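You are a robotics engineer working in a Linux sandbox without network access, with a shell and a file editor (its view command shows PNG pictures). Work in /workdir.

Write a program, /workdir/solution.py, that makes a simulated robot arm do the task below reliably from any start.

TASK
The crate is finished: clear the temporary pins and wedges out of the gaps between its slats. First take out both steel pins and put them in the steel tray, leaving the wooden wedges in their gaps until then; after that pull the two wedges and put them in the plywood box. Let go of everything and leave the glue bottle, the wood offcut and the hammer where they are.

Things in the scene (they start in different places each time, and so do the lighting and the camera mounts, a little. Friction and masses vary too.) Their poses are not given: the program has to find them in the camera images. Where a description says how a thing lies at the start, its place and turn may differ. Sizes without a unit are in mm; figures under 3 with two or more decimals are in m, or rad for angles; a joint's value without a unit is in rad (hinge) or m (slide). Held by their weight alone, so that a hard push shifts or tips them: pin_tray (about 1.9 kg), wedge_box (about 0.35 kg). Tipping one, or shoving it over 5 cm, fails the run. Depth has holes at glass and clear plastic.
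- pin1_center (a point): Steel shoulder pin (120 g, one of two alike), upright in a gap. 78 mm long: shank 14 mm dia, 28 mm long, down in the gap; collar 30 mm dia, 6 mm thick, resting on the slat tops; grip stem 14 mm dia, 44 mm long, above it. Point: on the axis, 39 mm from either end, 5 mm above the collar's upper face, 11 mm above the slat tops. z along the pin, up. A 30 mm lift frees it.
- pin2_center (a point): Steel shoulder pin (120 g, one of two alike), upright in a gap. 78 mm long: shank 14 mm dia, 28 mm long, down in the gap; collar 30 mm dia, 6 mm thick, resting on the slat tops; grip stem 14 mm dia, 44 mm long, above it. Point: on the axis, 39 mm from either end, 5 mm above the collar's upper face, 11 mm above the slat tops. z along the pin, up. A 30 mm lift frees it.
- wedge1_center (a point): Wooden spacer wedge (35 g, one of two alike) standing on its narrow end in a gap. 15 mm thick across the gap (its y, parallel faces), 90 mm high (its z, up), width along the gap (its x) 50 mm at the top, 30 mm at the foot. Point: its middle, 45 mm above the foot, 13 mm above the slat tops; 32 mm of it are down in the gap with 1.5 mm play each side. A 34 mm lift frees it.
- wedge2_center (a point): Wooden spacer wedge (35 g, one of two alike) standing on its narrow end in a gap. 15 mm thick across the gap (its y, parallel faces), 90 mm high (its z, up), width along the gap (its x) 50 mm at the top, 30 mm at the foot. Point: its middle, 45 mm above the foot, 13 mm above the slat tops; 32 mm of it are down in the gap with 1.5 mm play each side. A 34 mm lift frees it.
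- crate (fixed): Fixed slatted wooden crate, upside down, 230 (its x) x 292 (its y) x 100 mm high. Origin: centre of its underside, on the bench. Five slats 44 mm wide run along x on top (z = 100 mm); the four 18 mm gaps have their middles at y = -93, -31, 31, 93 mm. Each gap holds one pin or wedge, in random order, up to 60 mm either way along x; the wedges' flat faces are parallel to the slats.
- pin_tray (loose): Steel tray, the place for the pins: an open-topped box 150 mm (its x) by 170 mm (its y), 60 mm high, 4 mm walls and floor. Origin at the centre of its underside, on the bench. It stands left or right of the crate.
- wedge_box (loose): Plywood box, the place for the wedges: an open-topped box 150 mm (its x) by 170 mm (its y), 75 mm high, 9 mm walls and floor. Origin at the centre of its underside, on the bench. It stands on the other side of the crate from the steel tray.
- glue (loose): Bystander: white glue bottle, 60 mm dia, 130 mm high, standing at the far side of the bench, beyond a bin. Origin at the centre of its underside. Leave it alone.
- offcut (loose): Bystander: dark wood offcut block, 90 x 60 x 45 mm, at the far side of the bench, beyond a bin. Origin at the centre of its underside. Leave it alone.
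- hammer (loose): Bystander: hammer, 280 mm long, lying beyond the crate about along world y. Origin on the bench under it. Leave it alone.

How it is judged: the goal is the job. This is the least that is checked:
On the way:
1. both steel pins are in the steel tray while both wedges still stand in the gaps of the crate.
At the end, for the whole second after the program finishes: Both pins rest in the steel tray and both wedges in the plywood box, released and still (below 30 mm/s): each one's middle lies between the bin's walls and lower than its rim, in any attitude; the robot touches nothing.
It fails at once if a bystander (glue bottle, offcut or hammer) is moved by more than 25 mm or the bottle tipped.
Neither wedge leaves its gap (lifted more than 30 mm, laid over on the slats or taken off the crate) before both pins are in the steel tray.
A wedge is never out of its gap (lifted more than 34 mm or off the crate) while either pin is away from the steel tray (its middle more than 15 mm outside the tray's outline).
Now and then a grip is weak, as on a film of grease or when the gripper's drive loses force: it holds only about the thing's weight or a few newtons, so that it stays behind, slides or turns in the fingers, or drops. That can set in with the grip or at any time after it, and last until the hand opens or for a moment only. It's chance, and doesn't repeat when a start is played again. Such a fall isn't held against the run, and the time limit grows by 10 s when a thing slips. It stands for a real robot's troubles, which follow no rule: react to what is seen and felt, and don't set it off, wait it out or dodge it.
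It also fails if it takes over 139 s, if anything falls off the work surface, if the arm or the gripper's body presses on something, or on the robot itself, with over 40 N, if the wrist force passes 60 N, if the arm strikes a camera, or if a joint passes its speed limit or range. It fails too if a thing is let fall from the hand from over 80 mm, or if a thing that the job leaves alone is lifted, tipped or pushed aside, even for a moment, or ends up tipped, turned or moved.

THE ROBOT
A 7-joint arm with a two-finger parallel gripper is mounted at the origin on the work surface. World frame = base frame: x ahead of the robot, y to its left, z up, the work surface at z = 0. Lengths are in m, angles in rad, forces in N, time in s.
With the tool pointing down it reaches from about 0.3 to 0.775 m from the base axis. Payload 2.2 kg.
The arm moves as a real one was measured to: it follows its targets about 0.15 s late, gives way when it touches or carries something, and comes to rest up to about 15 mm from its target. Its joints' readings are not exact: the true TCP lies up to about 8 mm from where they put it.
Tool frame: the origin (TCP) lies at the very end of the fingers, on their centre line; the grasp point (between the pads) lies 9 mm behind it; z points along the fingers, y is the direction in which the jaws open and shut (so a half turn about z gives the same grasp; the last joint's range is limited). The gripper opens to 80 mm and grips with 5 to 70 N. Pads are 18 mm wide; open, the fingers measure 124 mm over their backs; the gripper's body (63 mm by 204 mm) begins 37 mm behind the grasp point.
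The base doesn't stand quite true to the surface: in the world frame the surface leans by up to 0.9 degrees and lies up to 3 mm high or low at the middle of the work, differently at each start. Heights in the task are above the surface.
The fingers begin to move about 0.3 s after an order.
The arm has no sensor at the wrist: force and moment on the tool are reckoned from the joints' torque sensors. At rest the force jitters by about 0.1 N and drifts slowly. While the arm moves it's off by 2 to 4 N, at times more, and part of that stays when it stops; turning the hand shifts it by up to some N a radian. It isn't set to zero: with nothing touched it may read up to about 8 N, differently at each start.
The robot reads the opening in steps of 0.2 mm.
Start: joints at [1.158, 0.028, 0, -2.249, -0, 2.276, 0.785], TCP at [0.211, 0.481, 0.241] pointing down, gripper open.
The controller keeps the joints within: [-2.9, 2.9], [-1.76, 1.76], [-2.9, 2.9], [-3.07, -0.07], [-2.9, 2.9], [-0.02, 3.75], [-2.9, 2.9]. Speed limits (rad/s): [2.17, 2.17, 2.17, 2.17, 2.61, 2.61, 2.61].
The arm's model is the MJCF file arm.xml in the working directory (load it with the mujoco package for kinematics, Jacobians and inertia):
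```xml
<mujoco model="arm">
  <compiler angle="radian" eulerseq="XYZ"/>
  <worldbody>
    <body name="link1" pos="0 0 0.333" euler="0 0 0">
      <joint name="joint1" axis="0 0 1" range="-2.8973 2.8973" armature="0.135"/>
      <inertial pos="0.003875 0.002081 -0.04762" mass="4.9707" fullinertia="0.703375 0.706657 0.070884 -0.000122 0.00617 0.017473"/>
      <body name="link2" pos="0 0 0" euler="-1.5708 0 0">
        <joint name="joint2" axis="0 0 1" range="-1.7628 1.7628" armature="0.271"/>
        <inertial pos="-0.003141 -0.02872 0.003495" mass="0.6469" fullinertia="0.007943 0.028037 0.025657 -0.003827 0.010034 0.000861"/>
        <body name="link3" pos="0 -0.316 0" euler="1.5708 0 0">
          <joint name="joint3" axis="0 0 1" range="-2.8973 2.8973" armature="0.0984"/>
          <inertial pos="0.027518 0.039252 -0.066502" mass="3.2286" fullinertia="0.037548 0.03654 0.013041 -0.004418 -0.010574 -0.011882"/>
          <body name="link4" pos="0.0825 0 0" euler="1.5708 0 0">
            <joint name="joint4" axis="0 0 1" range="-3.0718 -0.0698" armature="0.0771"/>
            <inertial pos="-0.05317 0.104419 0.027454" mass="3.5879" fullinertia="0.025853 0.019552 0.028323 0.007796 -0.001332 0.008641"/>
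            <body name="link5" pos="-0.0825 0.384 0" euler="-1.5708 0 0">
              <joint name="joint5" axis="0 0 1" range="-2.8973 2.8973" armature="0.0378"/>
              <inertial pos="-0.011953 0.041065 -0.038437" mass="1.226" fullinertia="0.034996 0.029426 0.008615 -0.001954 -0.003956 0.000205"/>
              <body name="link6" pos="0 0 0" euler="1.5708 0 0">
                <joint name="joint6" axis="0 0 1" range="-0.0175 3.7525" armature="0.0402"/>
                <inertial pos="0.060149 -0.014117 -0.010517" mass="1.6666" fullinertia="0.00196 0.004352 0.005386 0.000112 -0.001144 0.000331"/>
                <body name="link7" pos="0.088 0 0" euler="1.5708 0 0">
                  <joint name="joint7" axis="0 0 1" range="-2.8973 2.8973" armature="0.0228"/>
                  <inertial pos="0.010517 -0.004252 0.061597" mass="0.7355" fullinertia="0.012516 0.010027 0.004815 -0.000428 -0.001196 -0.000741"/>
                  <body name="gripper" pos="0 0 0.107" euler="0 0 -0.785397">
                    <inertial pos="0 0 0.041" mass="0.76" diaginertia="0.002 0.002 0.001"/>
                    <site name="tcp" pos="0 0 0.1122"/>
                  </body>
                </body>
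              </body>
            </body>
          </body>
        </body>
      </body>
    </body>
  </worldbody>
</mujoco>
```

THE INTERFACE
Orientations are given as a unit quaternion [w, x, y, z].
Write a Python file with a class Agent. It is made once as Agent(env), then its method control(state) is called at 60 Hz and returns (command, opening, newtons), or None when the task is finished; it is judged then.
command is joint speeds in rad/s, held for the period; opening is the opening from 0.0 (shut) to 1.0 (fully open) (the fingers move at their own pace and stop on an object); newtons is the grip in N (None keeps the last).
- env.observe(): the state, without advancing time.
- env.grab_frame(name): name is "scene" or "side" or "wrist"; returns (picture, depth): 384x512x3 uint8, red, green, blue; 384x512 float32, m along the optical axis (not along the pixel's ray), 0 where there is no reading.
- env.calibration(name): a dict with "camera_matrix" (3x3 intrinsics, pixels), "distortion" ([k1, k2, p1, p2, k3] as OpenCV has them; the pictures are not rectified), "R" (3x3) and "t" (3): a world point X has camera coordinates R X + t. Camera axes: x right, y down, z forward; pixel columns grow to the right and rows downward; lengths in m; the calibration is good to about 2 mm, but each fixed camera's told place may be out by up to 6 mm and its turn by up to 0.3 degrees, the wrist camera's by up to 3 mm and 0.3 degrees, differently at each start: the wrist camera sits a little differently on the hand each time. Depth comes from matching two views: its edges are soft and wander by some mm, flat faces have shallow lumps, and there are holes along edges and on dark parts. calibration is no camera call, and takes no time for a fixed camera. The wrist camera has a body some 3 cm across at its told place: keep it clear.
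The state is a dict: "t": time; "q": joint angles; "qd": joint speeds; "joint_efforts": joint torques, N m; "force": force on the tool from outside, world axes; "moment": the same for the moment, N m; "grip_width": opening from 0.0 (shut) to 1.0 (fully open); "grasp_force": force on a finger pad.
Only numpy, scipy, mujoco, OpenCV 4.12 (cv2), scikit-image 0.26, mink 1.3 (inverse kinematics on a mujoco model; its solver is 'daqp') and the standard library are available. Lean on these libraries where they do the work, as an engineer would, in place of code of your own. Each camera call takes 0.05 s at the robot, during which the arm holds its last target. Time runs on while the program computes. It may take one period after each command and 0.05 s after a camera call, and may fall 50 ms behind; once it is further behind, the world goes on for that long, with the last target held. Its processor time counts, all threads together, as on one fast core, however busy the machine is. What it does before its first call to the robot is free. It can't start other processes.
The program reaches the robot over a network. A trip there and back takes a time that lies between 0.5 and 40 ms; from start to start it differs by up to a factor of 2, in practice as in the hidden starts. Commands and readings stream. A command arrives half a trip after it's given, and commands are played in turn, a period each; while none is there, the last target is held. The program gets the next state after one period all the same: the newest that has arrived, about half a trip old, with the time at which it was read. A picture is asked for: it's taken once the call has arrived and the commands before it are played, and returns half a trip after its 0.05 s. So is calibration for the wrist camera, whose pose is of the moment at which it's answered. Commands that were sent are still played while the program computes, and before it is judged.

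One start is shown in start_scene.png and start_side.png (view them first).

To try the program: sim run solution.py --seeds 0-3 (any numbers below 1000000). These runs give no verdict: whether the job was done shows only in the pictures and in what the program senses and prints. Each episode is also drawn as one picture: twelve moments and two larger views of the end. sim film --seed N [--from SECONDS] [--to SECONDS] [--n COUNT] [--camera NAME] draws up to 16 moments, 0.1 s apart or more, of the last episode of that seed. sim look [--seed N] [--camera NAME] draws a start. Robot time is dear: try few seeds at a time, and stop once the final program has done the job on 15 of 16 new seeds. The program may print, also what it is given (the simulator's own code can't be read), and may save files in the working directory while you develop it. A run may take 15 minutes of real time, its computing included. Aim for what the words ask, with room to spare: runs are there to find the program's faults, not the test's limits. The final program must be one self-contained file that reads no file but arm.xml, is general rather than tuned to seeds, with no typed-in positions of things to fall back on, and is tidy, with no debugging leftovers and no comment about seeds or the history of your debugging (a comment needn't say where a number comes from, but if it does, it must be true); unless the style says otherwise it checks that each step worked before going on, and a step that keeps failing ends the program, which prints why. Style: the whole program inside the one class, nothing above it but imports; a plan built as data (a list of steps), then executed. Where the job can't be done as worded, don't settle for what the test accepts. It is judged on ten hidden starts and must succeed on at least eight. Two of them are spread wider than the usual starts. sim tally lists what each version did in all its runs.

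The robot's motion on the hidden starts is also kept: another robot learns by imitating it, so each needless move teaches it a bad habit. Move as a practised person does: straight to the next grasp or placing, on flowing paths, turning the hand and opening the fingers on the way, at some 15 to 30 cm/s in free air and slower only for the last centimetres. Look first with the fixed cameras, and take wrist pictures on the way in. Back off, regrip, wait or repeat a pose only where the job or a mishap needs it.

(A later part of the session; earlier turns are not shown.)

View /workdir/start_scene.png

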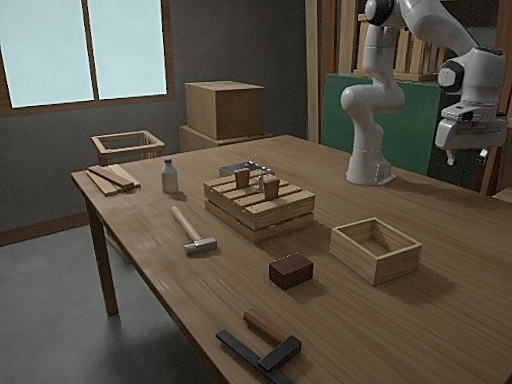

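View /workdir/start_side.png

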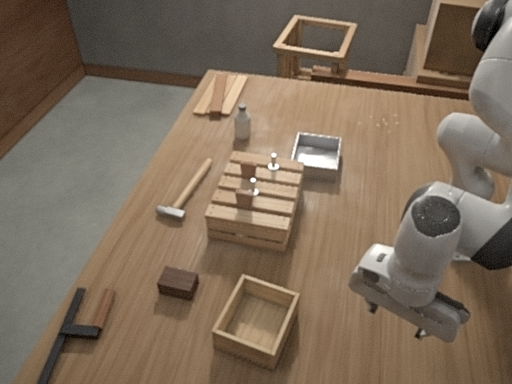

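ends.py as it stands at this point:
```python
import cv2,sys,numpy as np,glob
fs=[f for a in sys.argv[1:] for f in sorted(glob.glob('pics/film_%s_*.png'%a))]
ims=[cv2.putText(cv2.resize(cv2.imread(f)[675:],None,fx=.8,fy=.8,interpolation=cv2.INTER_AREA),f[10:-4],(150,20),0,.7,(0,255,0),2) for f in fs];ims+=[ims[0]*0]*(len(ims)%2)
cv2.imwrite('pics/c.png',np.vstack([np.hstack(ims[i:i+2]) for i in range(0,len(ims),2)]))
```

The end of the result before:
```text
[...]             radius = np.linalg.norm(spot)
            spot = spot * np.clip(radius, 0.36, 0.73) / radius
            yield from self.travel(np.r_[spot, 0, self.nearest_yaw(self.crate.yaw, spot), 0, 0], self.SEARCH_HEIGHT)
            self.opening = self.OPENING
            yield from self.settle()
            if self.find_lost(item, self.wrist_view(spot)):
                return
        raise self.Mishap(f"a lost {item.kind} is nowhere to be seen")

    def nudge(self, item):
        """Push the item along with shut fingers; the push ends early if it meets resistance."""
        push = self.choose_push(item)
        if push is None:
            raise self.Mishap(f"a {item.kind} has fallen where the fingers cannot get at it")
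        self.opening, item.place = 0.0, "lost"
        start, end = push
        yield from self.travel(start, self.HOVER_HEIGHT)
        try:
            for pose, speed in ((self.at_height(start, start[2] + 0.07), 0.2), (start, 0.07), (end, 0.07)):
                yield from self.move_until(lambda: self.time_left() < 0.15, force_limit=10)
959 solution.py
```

```bash
cd /workdir; md5sum solution.py; sim run solution.py --seeds 100-103; sim run solution.py --seeds 104-107
```

```text
48c959ab7d3db37f66fa4328a792e947  solution.py
seed 100: ran (34.77 s, 0.31 s of it while the program computed)
  peaks (forces smoothed over 0.04 s; joint_speed as a share of its limit): {'wrist_N': 3.04, 'joint_speed': 0.37}
  printed:
    Done: both pins are in the steel tray and both wedges in the plywood box.
seed 101: ran (36.42 s, 0.33 s of it while the program computed)
  peaks (forces smoothed over 0.04 s; joint_speed as a share of its limit): {'wrist_N': 2.39, 'joint_speed': 0.3}
  printed:
    Done: both pins are in the steel tray and both wedges in the plywood box.
seed 102: ran (30.52 s, 0.32 s of it while the program computed)
  peaks (forces smoothed over 0.04 s; joint_speed as a share of its limit): {'wrist_N': 3.88, 'joint_speed': 0.31}
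  printed:
    Done: both pins are in the steel tray and both wedges in the plywood box.
seed 103: ran (32.92 s, 0.33 s of it while the program computed)
  peaks (forces smoothed over 0.04 s; joint_speed as a share of its limit): {'wrist_N': 3.02, 'joint_speed': 0.34}
  printed:
    Done: both pins are in the steel tray and both wedges in the plywood box.
seed 100 drawn, picture: /workdir/pics/film_32_100.png
seed 101 drawn, picture: /workdir/pics/film_32_101.png
seed 102 drawn, picture: /workdir/pics/film_32_102.png
seed 103 drawn, picture: /workdir/pics/film_32_103.png
4 run
seed 104: ran (33.4 s, 0.34 s of it while the program computed)
  peaks (forces smoothed over 0.04 s; joint_speed as a share of its limit): {'wrist_N': 4.46, 'joint_speed': 0.28}
  printed:
    Done: both pins are in the steel tray and both wedges in the plywood box.
seed 105: ran (35.7 s, 0.34 s of it while the program computed)
  peaks (forces smoothed over 0.04 s; joint_speed as a share of its limit): {'wrist_N': 2.89, 'joint_speed': 0.29}
  printed:
    Done: both pins are in the steel tray and both wedges in the plywood box.
seed 106: ran (33.54 s, 0.34 s of it while the program computed)
  peaks (forces smoothed over 0.04 s; joint_speed as a share of its limit): {'wrist_N': 3.15, 'joint_speed': 0.32}
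  printed:
    Done: both pins are in the steel tray and both wedges in the plywood box.
seed 107: ran (33.61 s, 0.35 s of it while the program computed)
  peaks (forces smoothed over 0.04 s; joint_speed as a share of its limit): {'wrist_N': 3.48, 'joint_speed': 0.3}
  printed:
    Done: both pins are in the steel tray and both wedges in the plywood box.
seed 104 drawn, picture: /workdir/pics/film_36_104.png
seed 105 drawn, picture: /workdir/pics/film_36_105.png
seed 106 drawn, picture: /workdir/pics/film_36_106.png
seed 107 drawn, picture: /workdir/pics/film_36_107.png
4 run
```

```bash
cd /workdir; python ends.py 32 36
```

View /workdir/pics/c.png

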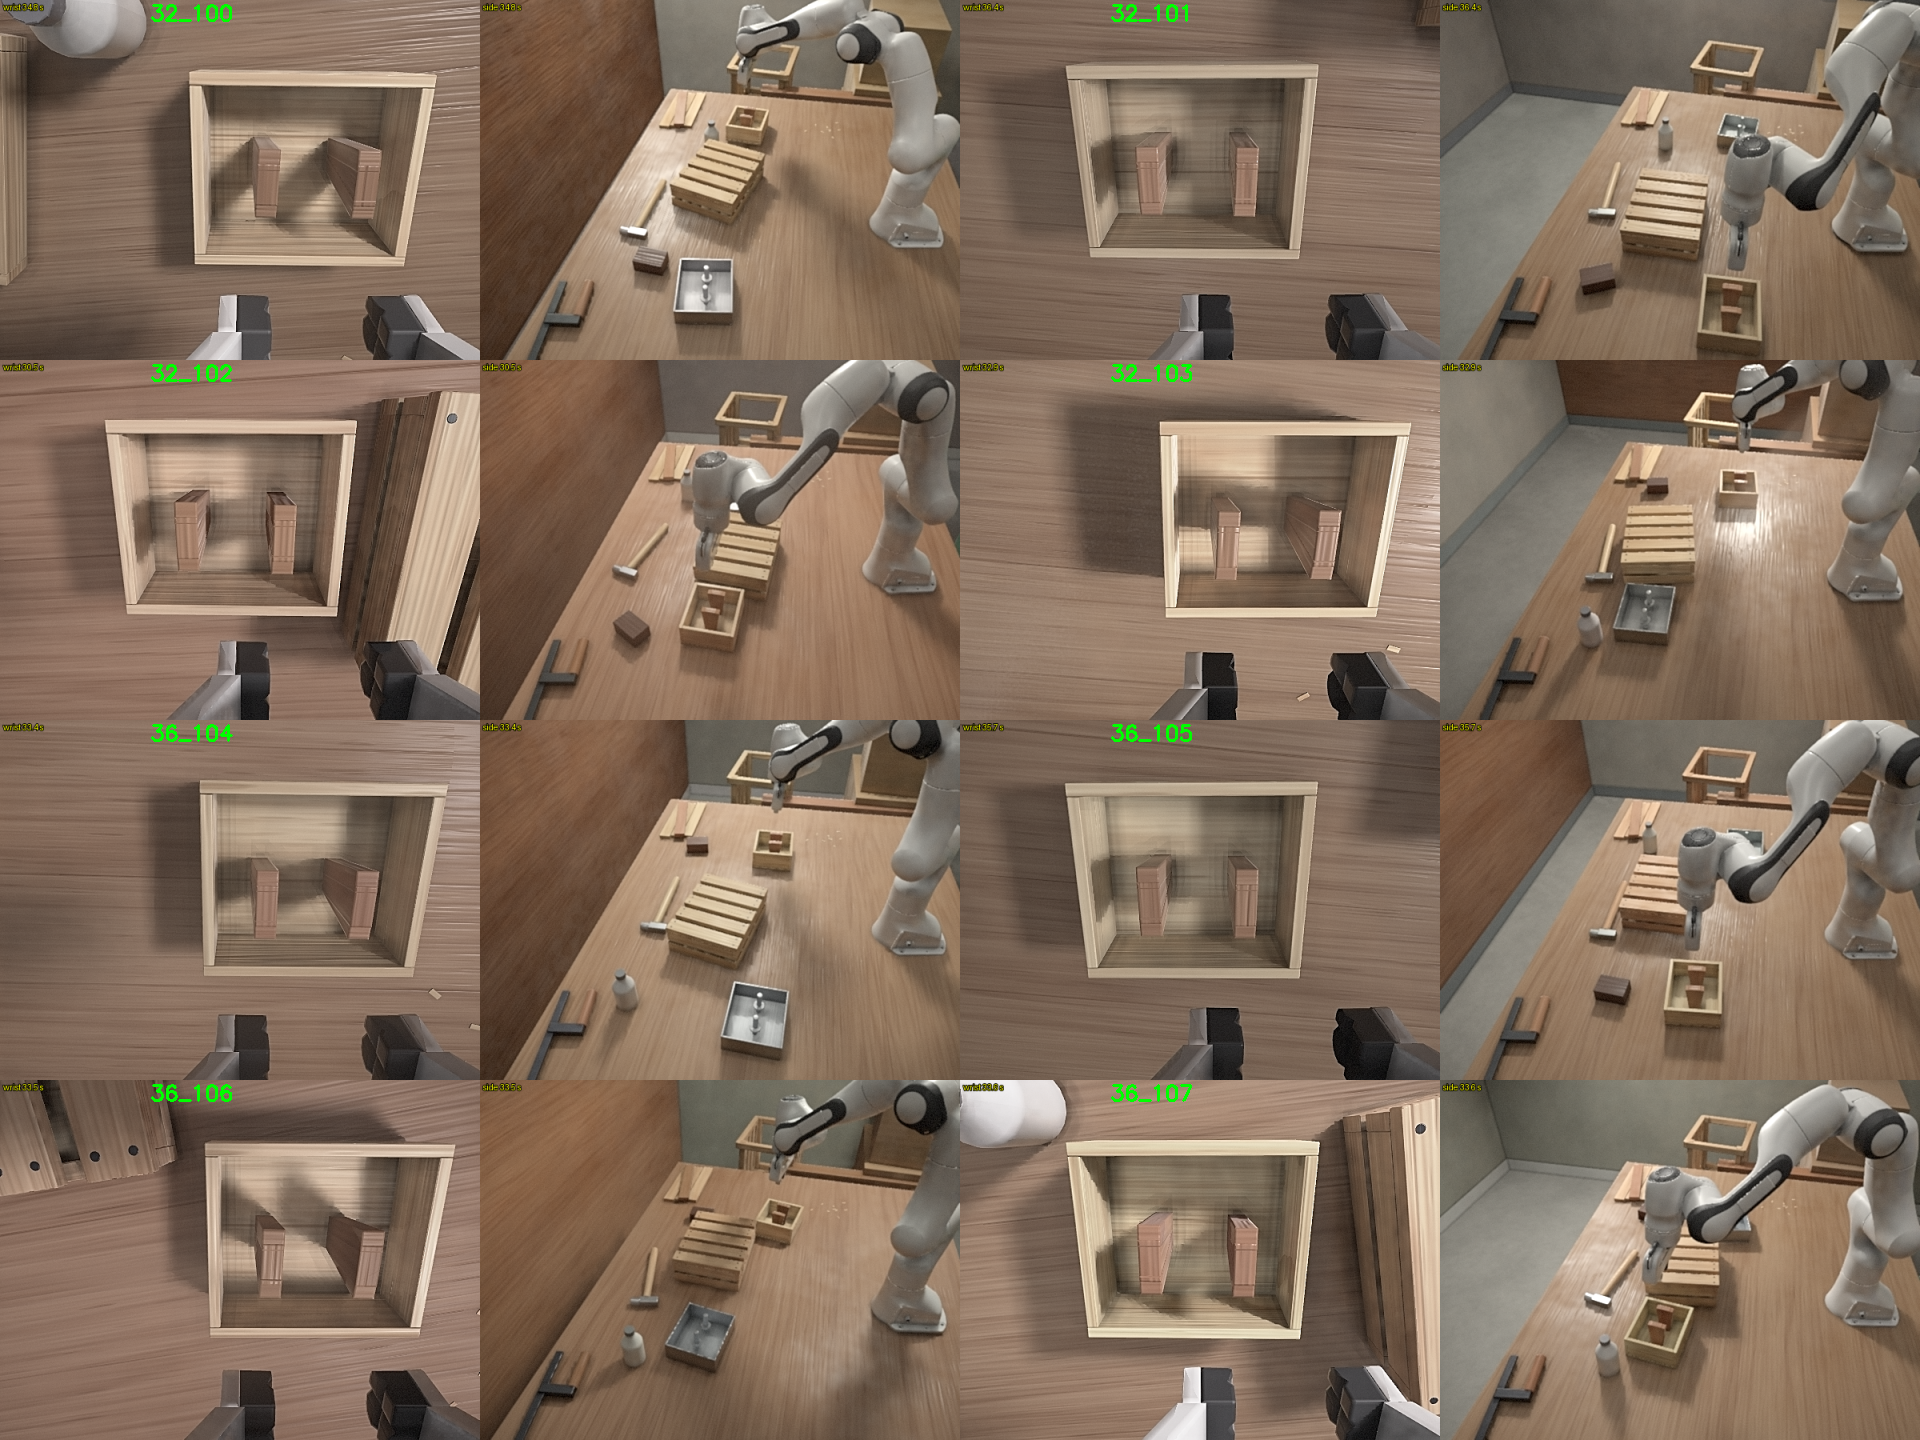

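```bash
cd /workdir; sim run solution.py --seeds 108-111; sim run solution.py --seeds 112-115; python ends.py 40 44; sim film --seed 102 --from 14 --to 20 --n 4 --camera side
```

View /workdir/pics/c.png

```text
seed 108: ran (33.22 s, 0.33 s of it while the program computed)
  peaks (forces smoothed over 0.04 s; joint_speed as a share of its limit): {'wrist_N': 5.49, 'joint_speed': 0.29}
  printed:
    Done: both pins are in the steel tray and both wedges in the plywood box.
seed 109: ran (33.87 s, 0.33 s of it while the program computed)
  peaks (forces smoothed over 0.04 s; joint_speed as a share of its limit): {'wrist_N': 4.08, 'joint_speed': 0.33}
  printed:
    Done: both pins are in the steel tray and both wedges in the plywood box.
seed 110: ran (36.6 s, 0.36 s of it while the program computed)
  peaks (forces smoothed over 0.04 s; joint_speed as a share of its limit): {'wrist_N': 3.45, 'joint_speed': 0.36}
  printed:
    Done: both pins are in the steel tray and both wedges in the plywood box.
seed 111: ran (33.64 s, 0.34 s of it while the program computed)
  peaks (forces smoothed over 0.04 s; joint_speed as a share of its limit): {'wrist_N': 3.54, 'joint_speed': 0.31}
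  printed:
    Done: both pins are in the steel tray and both wedges in the plywood box.
seed 108 drawn, picture: /workdir/pics/film_40_108.png
seed 109 drawn, picture: /workdir/pics/film_40_109.png
seed 110 drawn, picture: /workdir/pics/film_40_110.png
seed 111 drawn, picture: /workdir/pics/film_40_111.png
4 run
seed 112: ran (34.08 s, 0.34 s of it while the program computed)
  peaks (forces smoothed over 0.04 s; joint_speed as a share of its limit): {'wrist_N': 5.33, 'joint_speed': 0.37}
  printed:
    Done: both pins are in the steel tray and both wedges in the plywood box.
seed 113: ran (36.29 s, 0.34 s of it while the program computed)
  peaks (forces smoothed over 0.04 s; joint_speed as a share of its limit): {'wrist_N': 3.56, 'joint_speed': 0.36}
  printed:
    Done: both pins are in the steel tray and both wedges in the plywood box.
seed 114: ran (36.6 s, 0.34 s of it while the program computed)
  peaks (forces smoothed over 0.04 s; joint_speed as a share of its limit): {'wrist_N': 4.82, 'joint_speed': 0.35}
  printed:
    Done: both pins are in the steel tray and both wedges in the plywood box.
seed 115: ran (34.43 s, 0.34 s of it while the program computed)
  peaks (forces smoothed over 0.04 s; joint_speed as a share of its limit): {'wrist_N': 2.71, 'joint_speed': 0.29}
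  printed:
    Done: both pins are in the steel tray and both wedges in the plywood box.
seed 112 drawn, picture: /workdir/pics/film_44_112.png
seed 113 drawn, picture: /workdir/pics/film_44_113.png
seed 114 drawn, picture: /workdir/pics/film_44_114.png
seed 115 drawn, picture: /workdir/pics/film_44_115.png
4 run
picture: /workdir/pics/part_0_102.png
```

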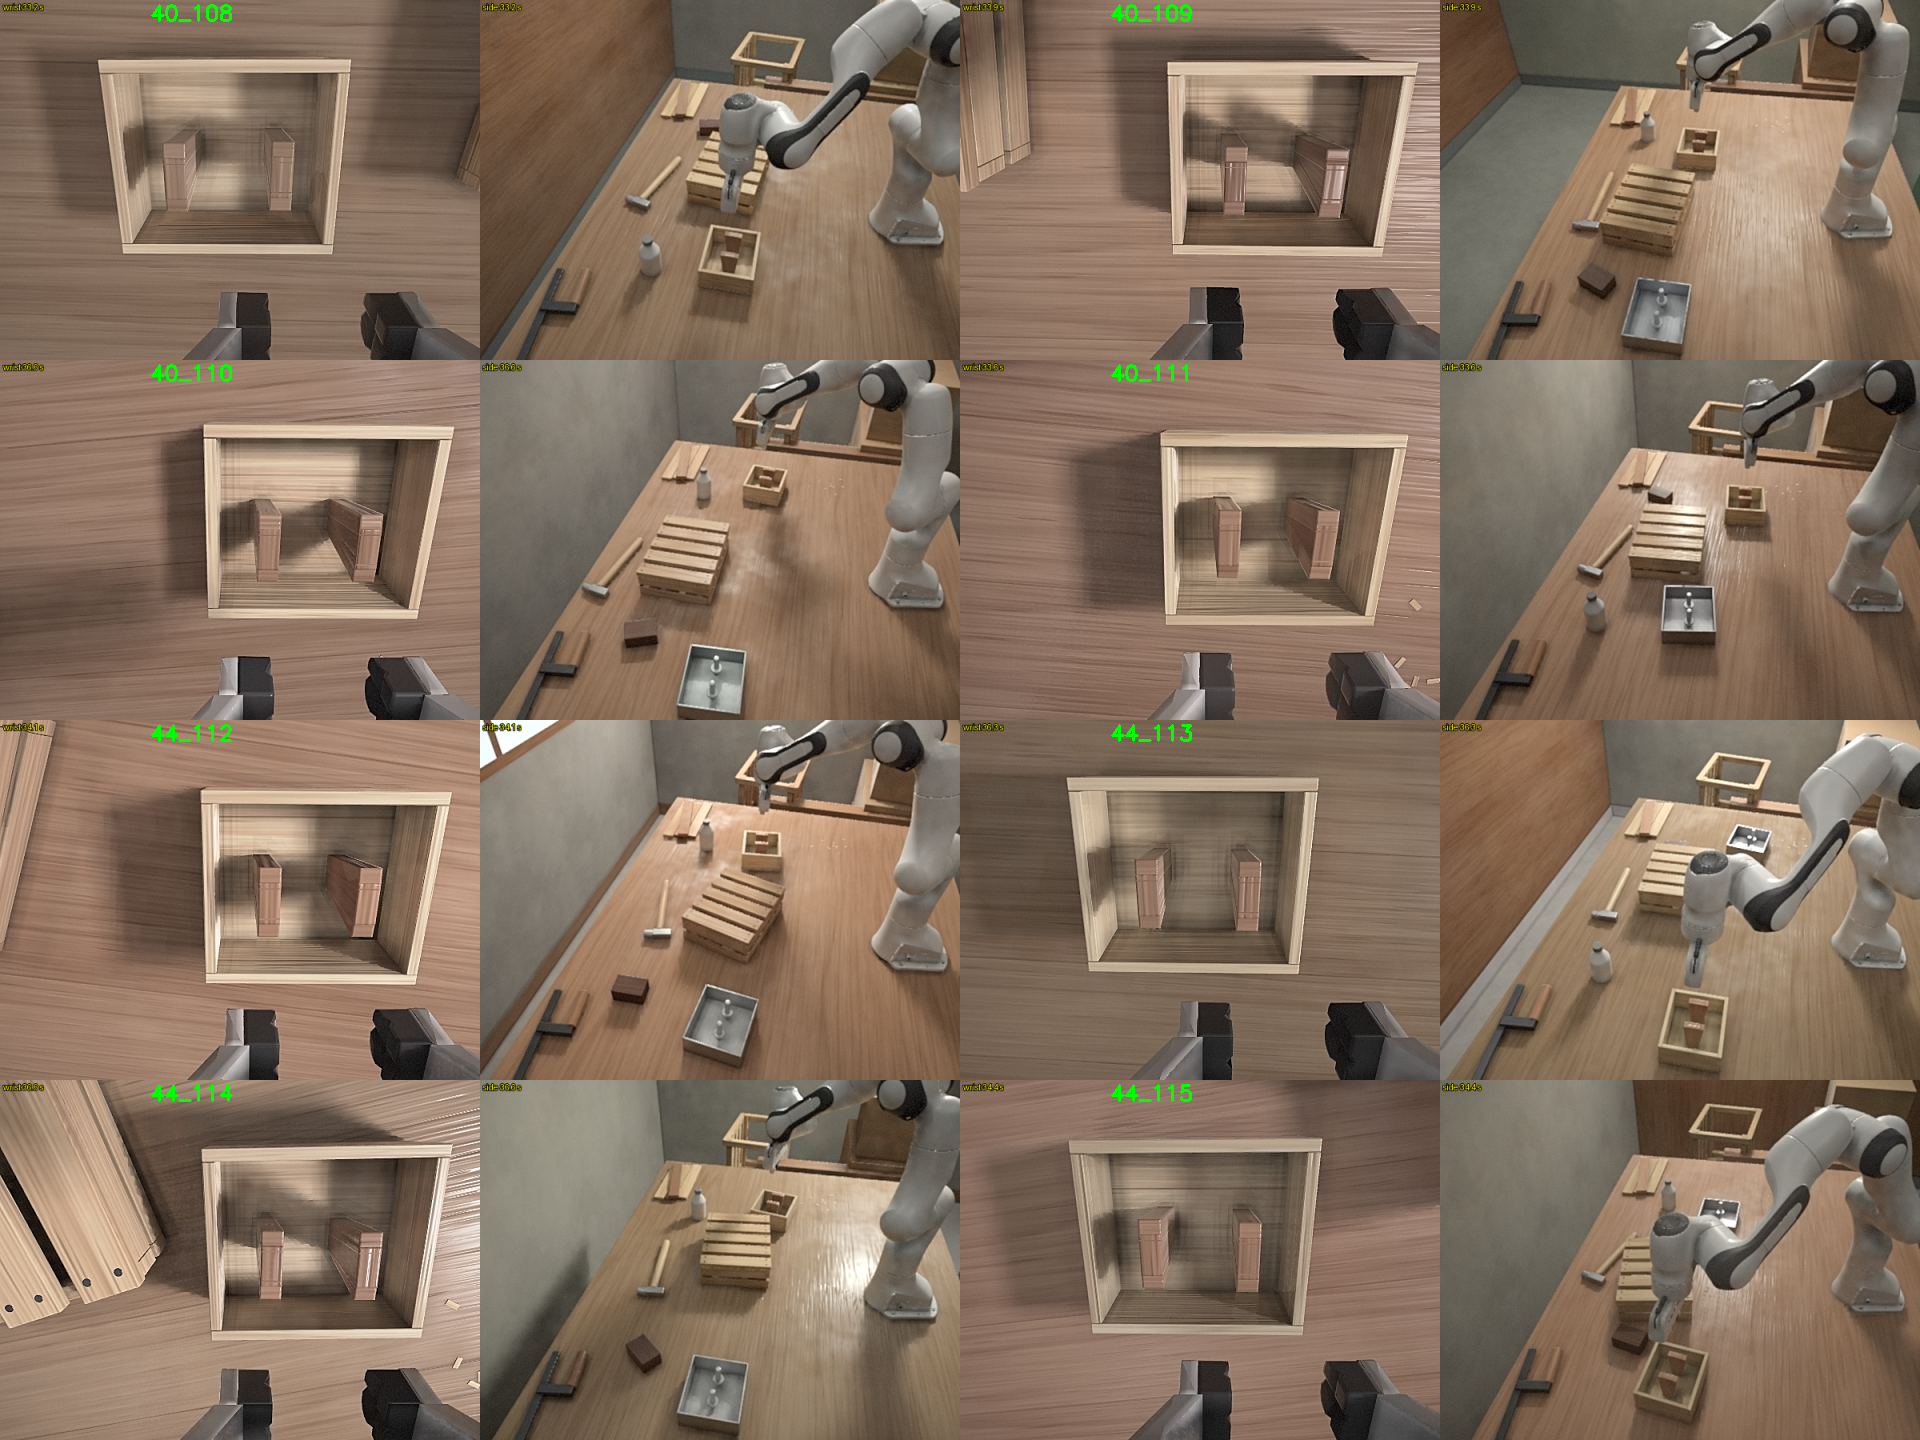

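```bash
cd /workdir; F=""; for s in 101 102 105 107 108 113 115; do F="$F $(sim film --seed $s --from 14 --to 19.6 --n 8 --camera wrist | awk '{print $2}')"; done; python - $F <<'E'
import cv2,sys,numpy as np
o=[]
for f in sys.argv[1:]:
    i=cv2.imread(f);h=i.shape[0]//2;i=np.hstack([i[:h],i[h:2*h]]);o.append(cv2.resize(i,(1920,int(h*1920/i.shape[1])),interpolation=cv2.INTER_AREA))
cv2.imwrite('pics/c.png',np.vstack(o))
E
sim tally | tail -15; md5sum solution.py; grep -niE "seed|debug|dbg|pickle|open\(" solution.py; mkdir -p dev; mv dbg*.py drop*.py slip*.py probe*.py t[123].py mc.py ed.py ut.py show.py ends.py v2.py log data dev/; ls
```

View /workdir/pics/c.png

```text
version 1, probe.py: 8 runs, on seeds 0-7; peak wrist force 0 N, highest fall 0 mm, largest shift of a thing to be left alone 0 mm
version 2, probe.py: 2 runs, on seeds 4-5; peak wrist force 2 N, highest fall 0 mm, largest shift of a thing to be left alone 0 mm
version 3, dbg.py: 1 runs, on seeds 4; peak wrist force 6 N, highest fall 0 mm, largest shift of a thing to be left alone 0 mm
version 4, dbg.py: 4 runs, on seeds 0-3; peak wrist force 3 N, highest fall 0 mm, largest shift of a thing to be left alone 0 mm
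version 5, drop.py: 2 runs, on seeds 5-6; peak wrist force 14 N, highest fall 149 mm, largest shift of a thing to be left alone 0 mm
version 6, drop.py: 3 runs, on seeds 5-7; peak wrist force 9 N, highest fall 246 mm, largest shift of a thing to be left alone 0 mm
version 7, dbg.py: 6 runs, on seeds 10-15; peak wrist force 7 N, highest fall 0 mm, largest shift of a thing to be left alone 0 mm
version 8, slip.py: 2 runs, on seeds 10-11; peak wrist force 28 N, highest fall 100 mm, largest shift of a thing to be left alone 0 mm
version 9, solution.py as it stands: 16 runs, on seeds 100-115; peak wrist force 6 N, highest fall 1 mm, largest shift of a thing to be left alone 0 mm
48c959ab7d3db37f66fa4328a792e947  solution.py
arm.xml
dev
pics
solution.py
start_scene.png
start_side.png
```

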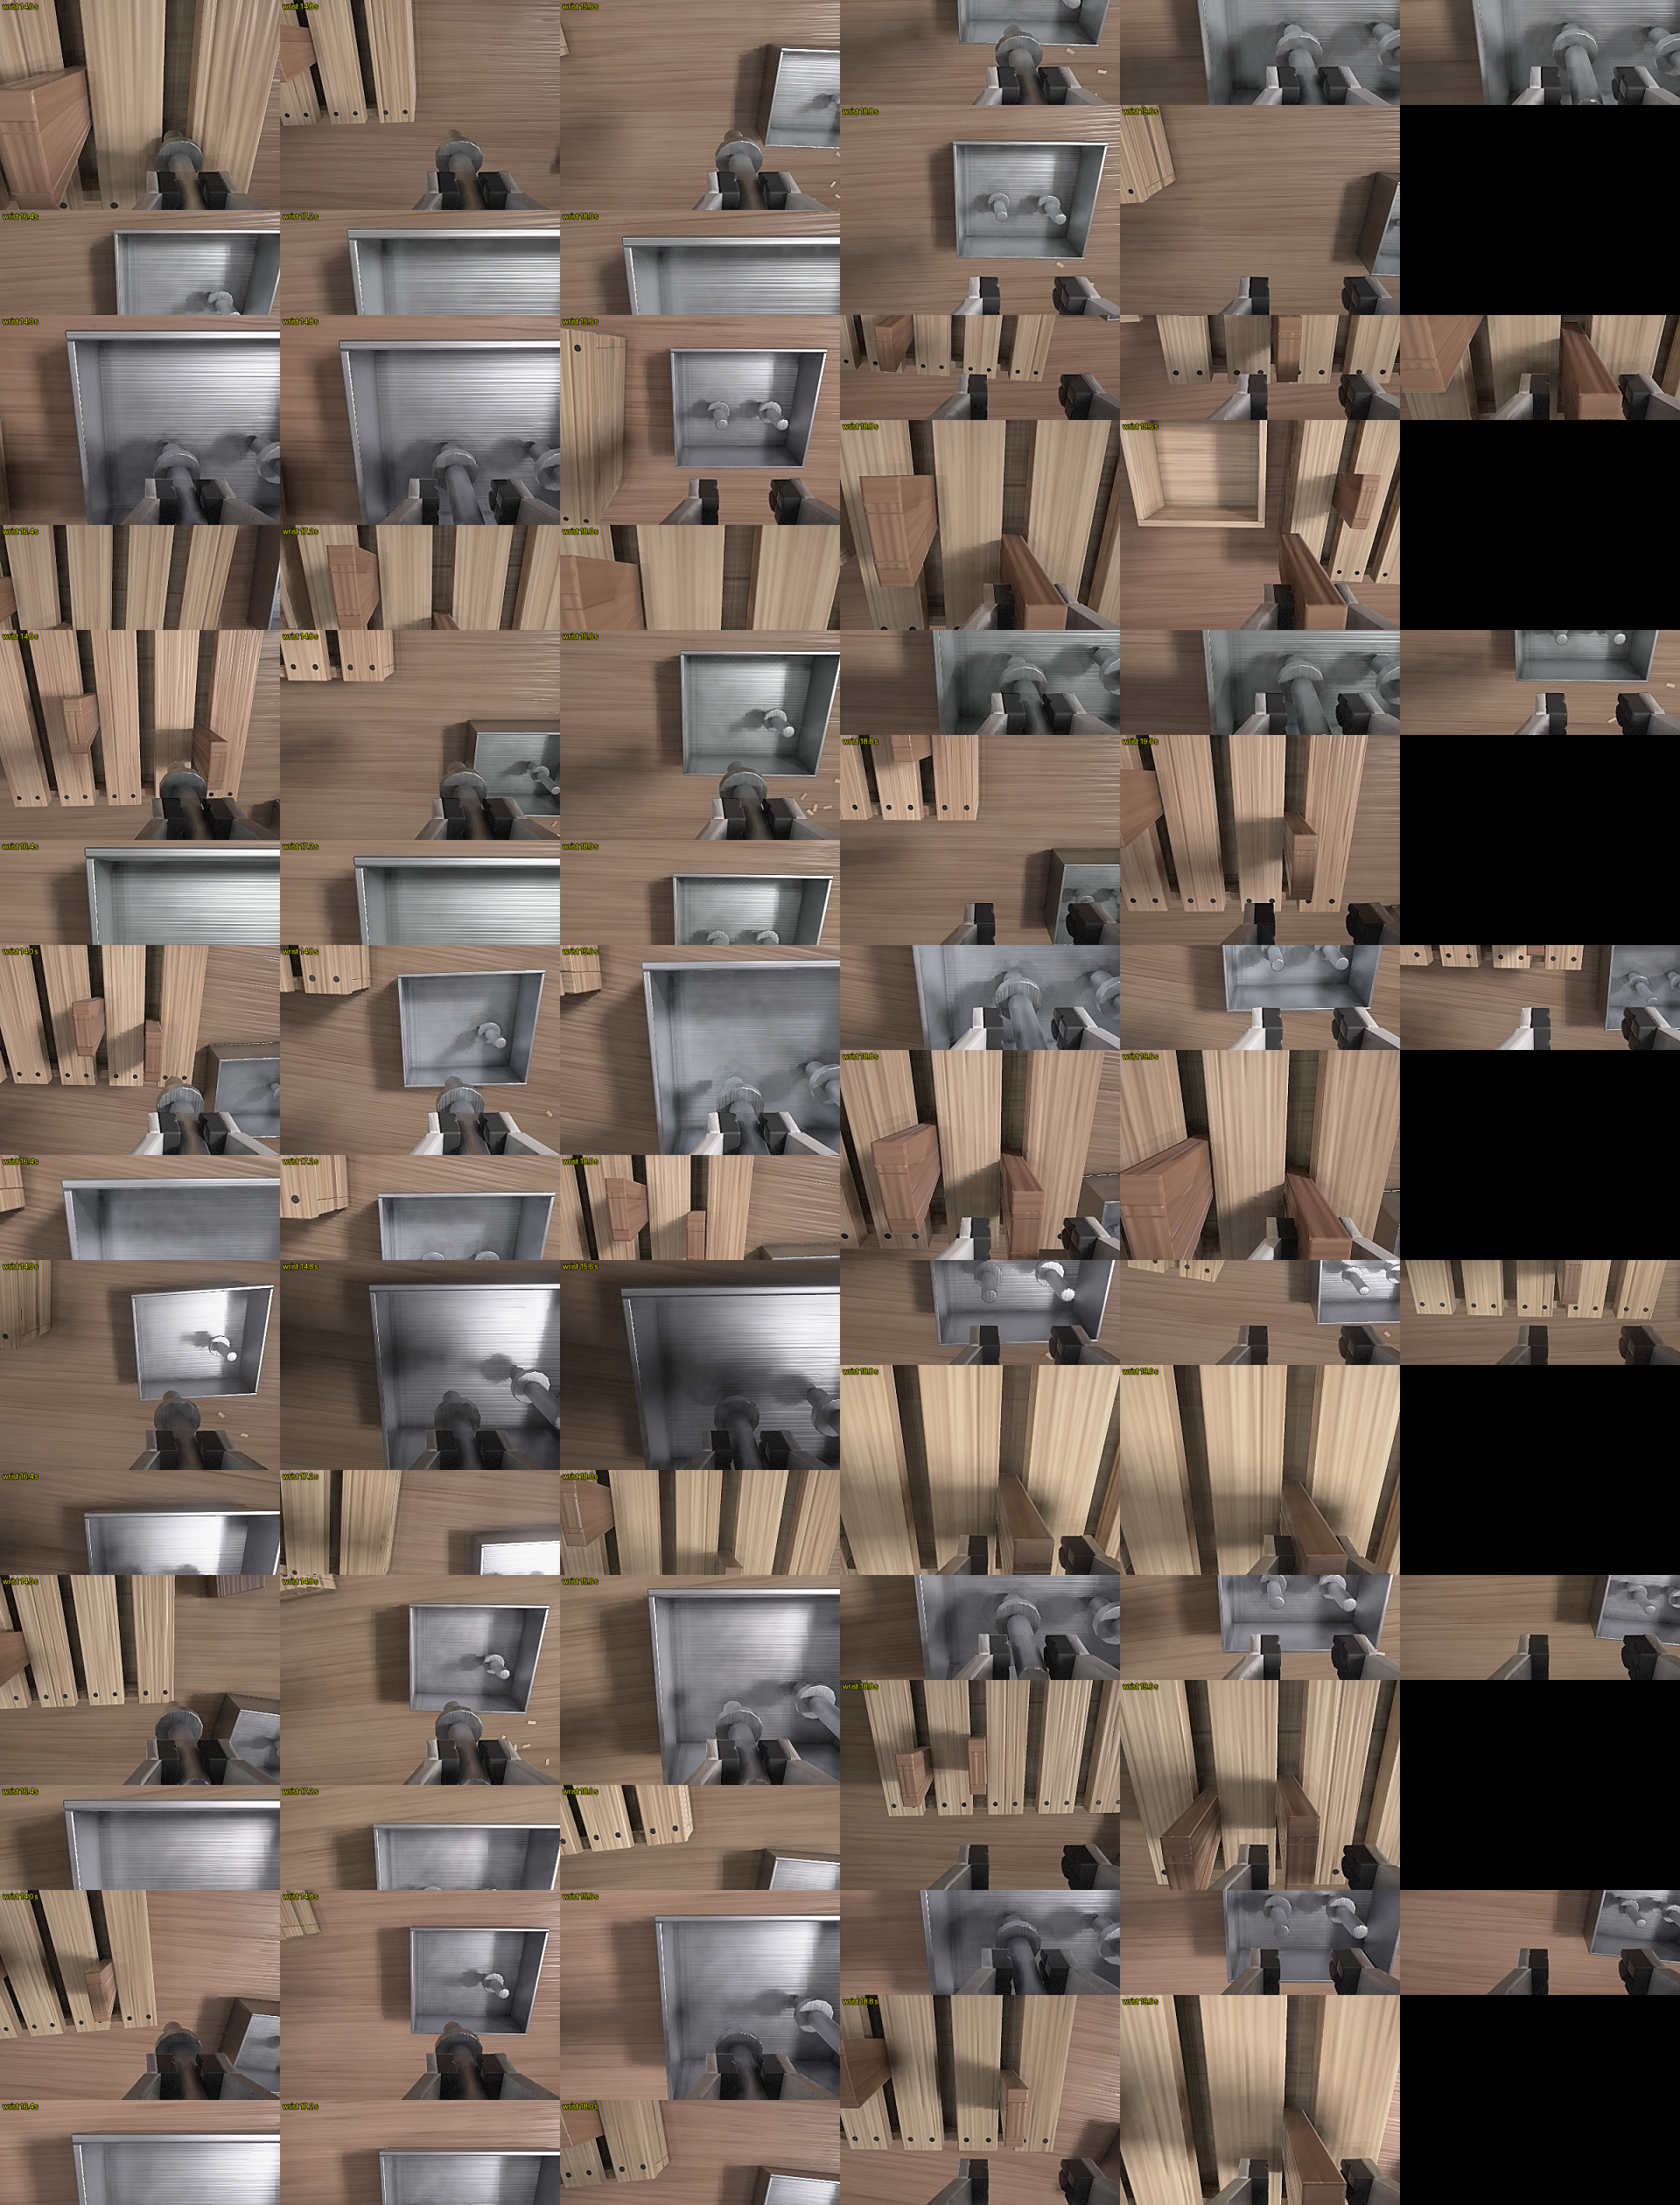

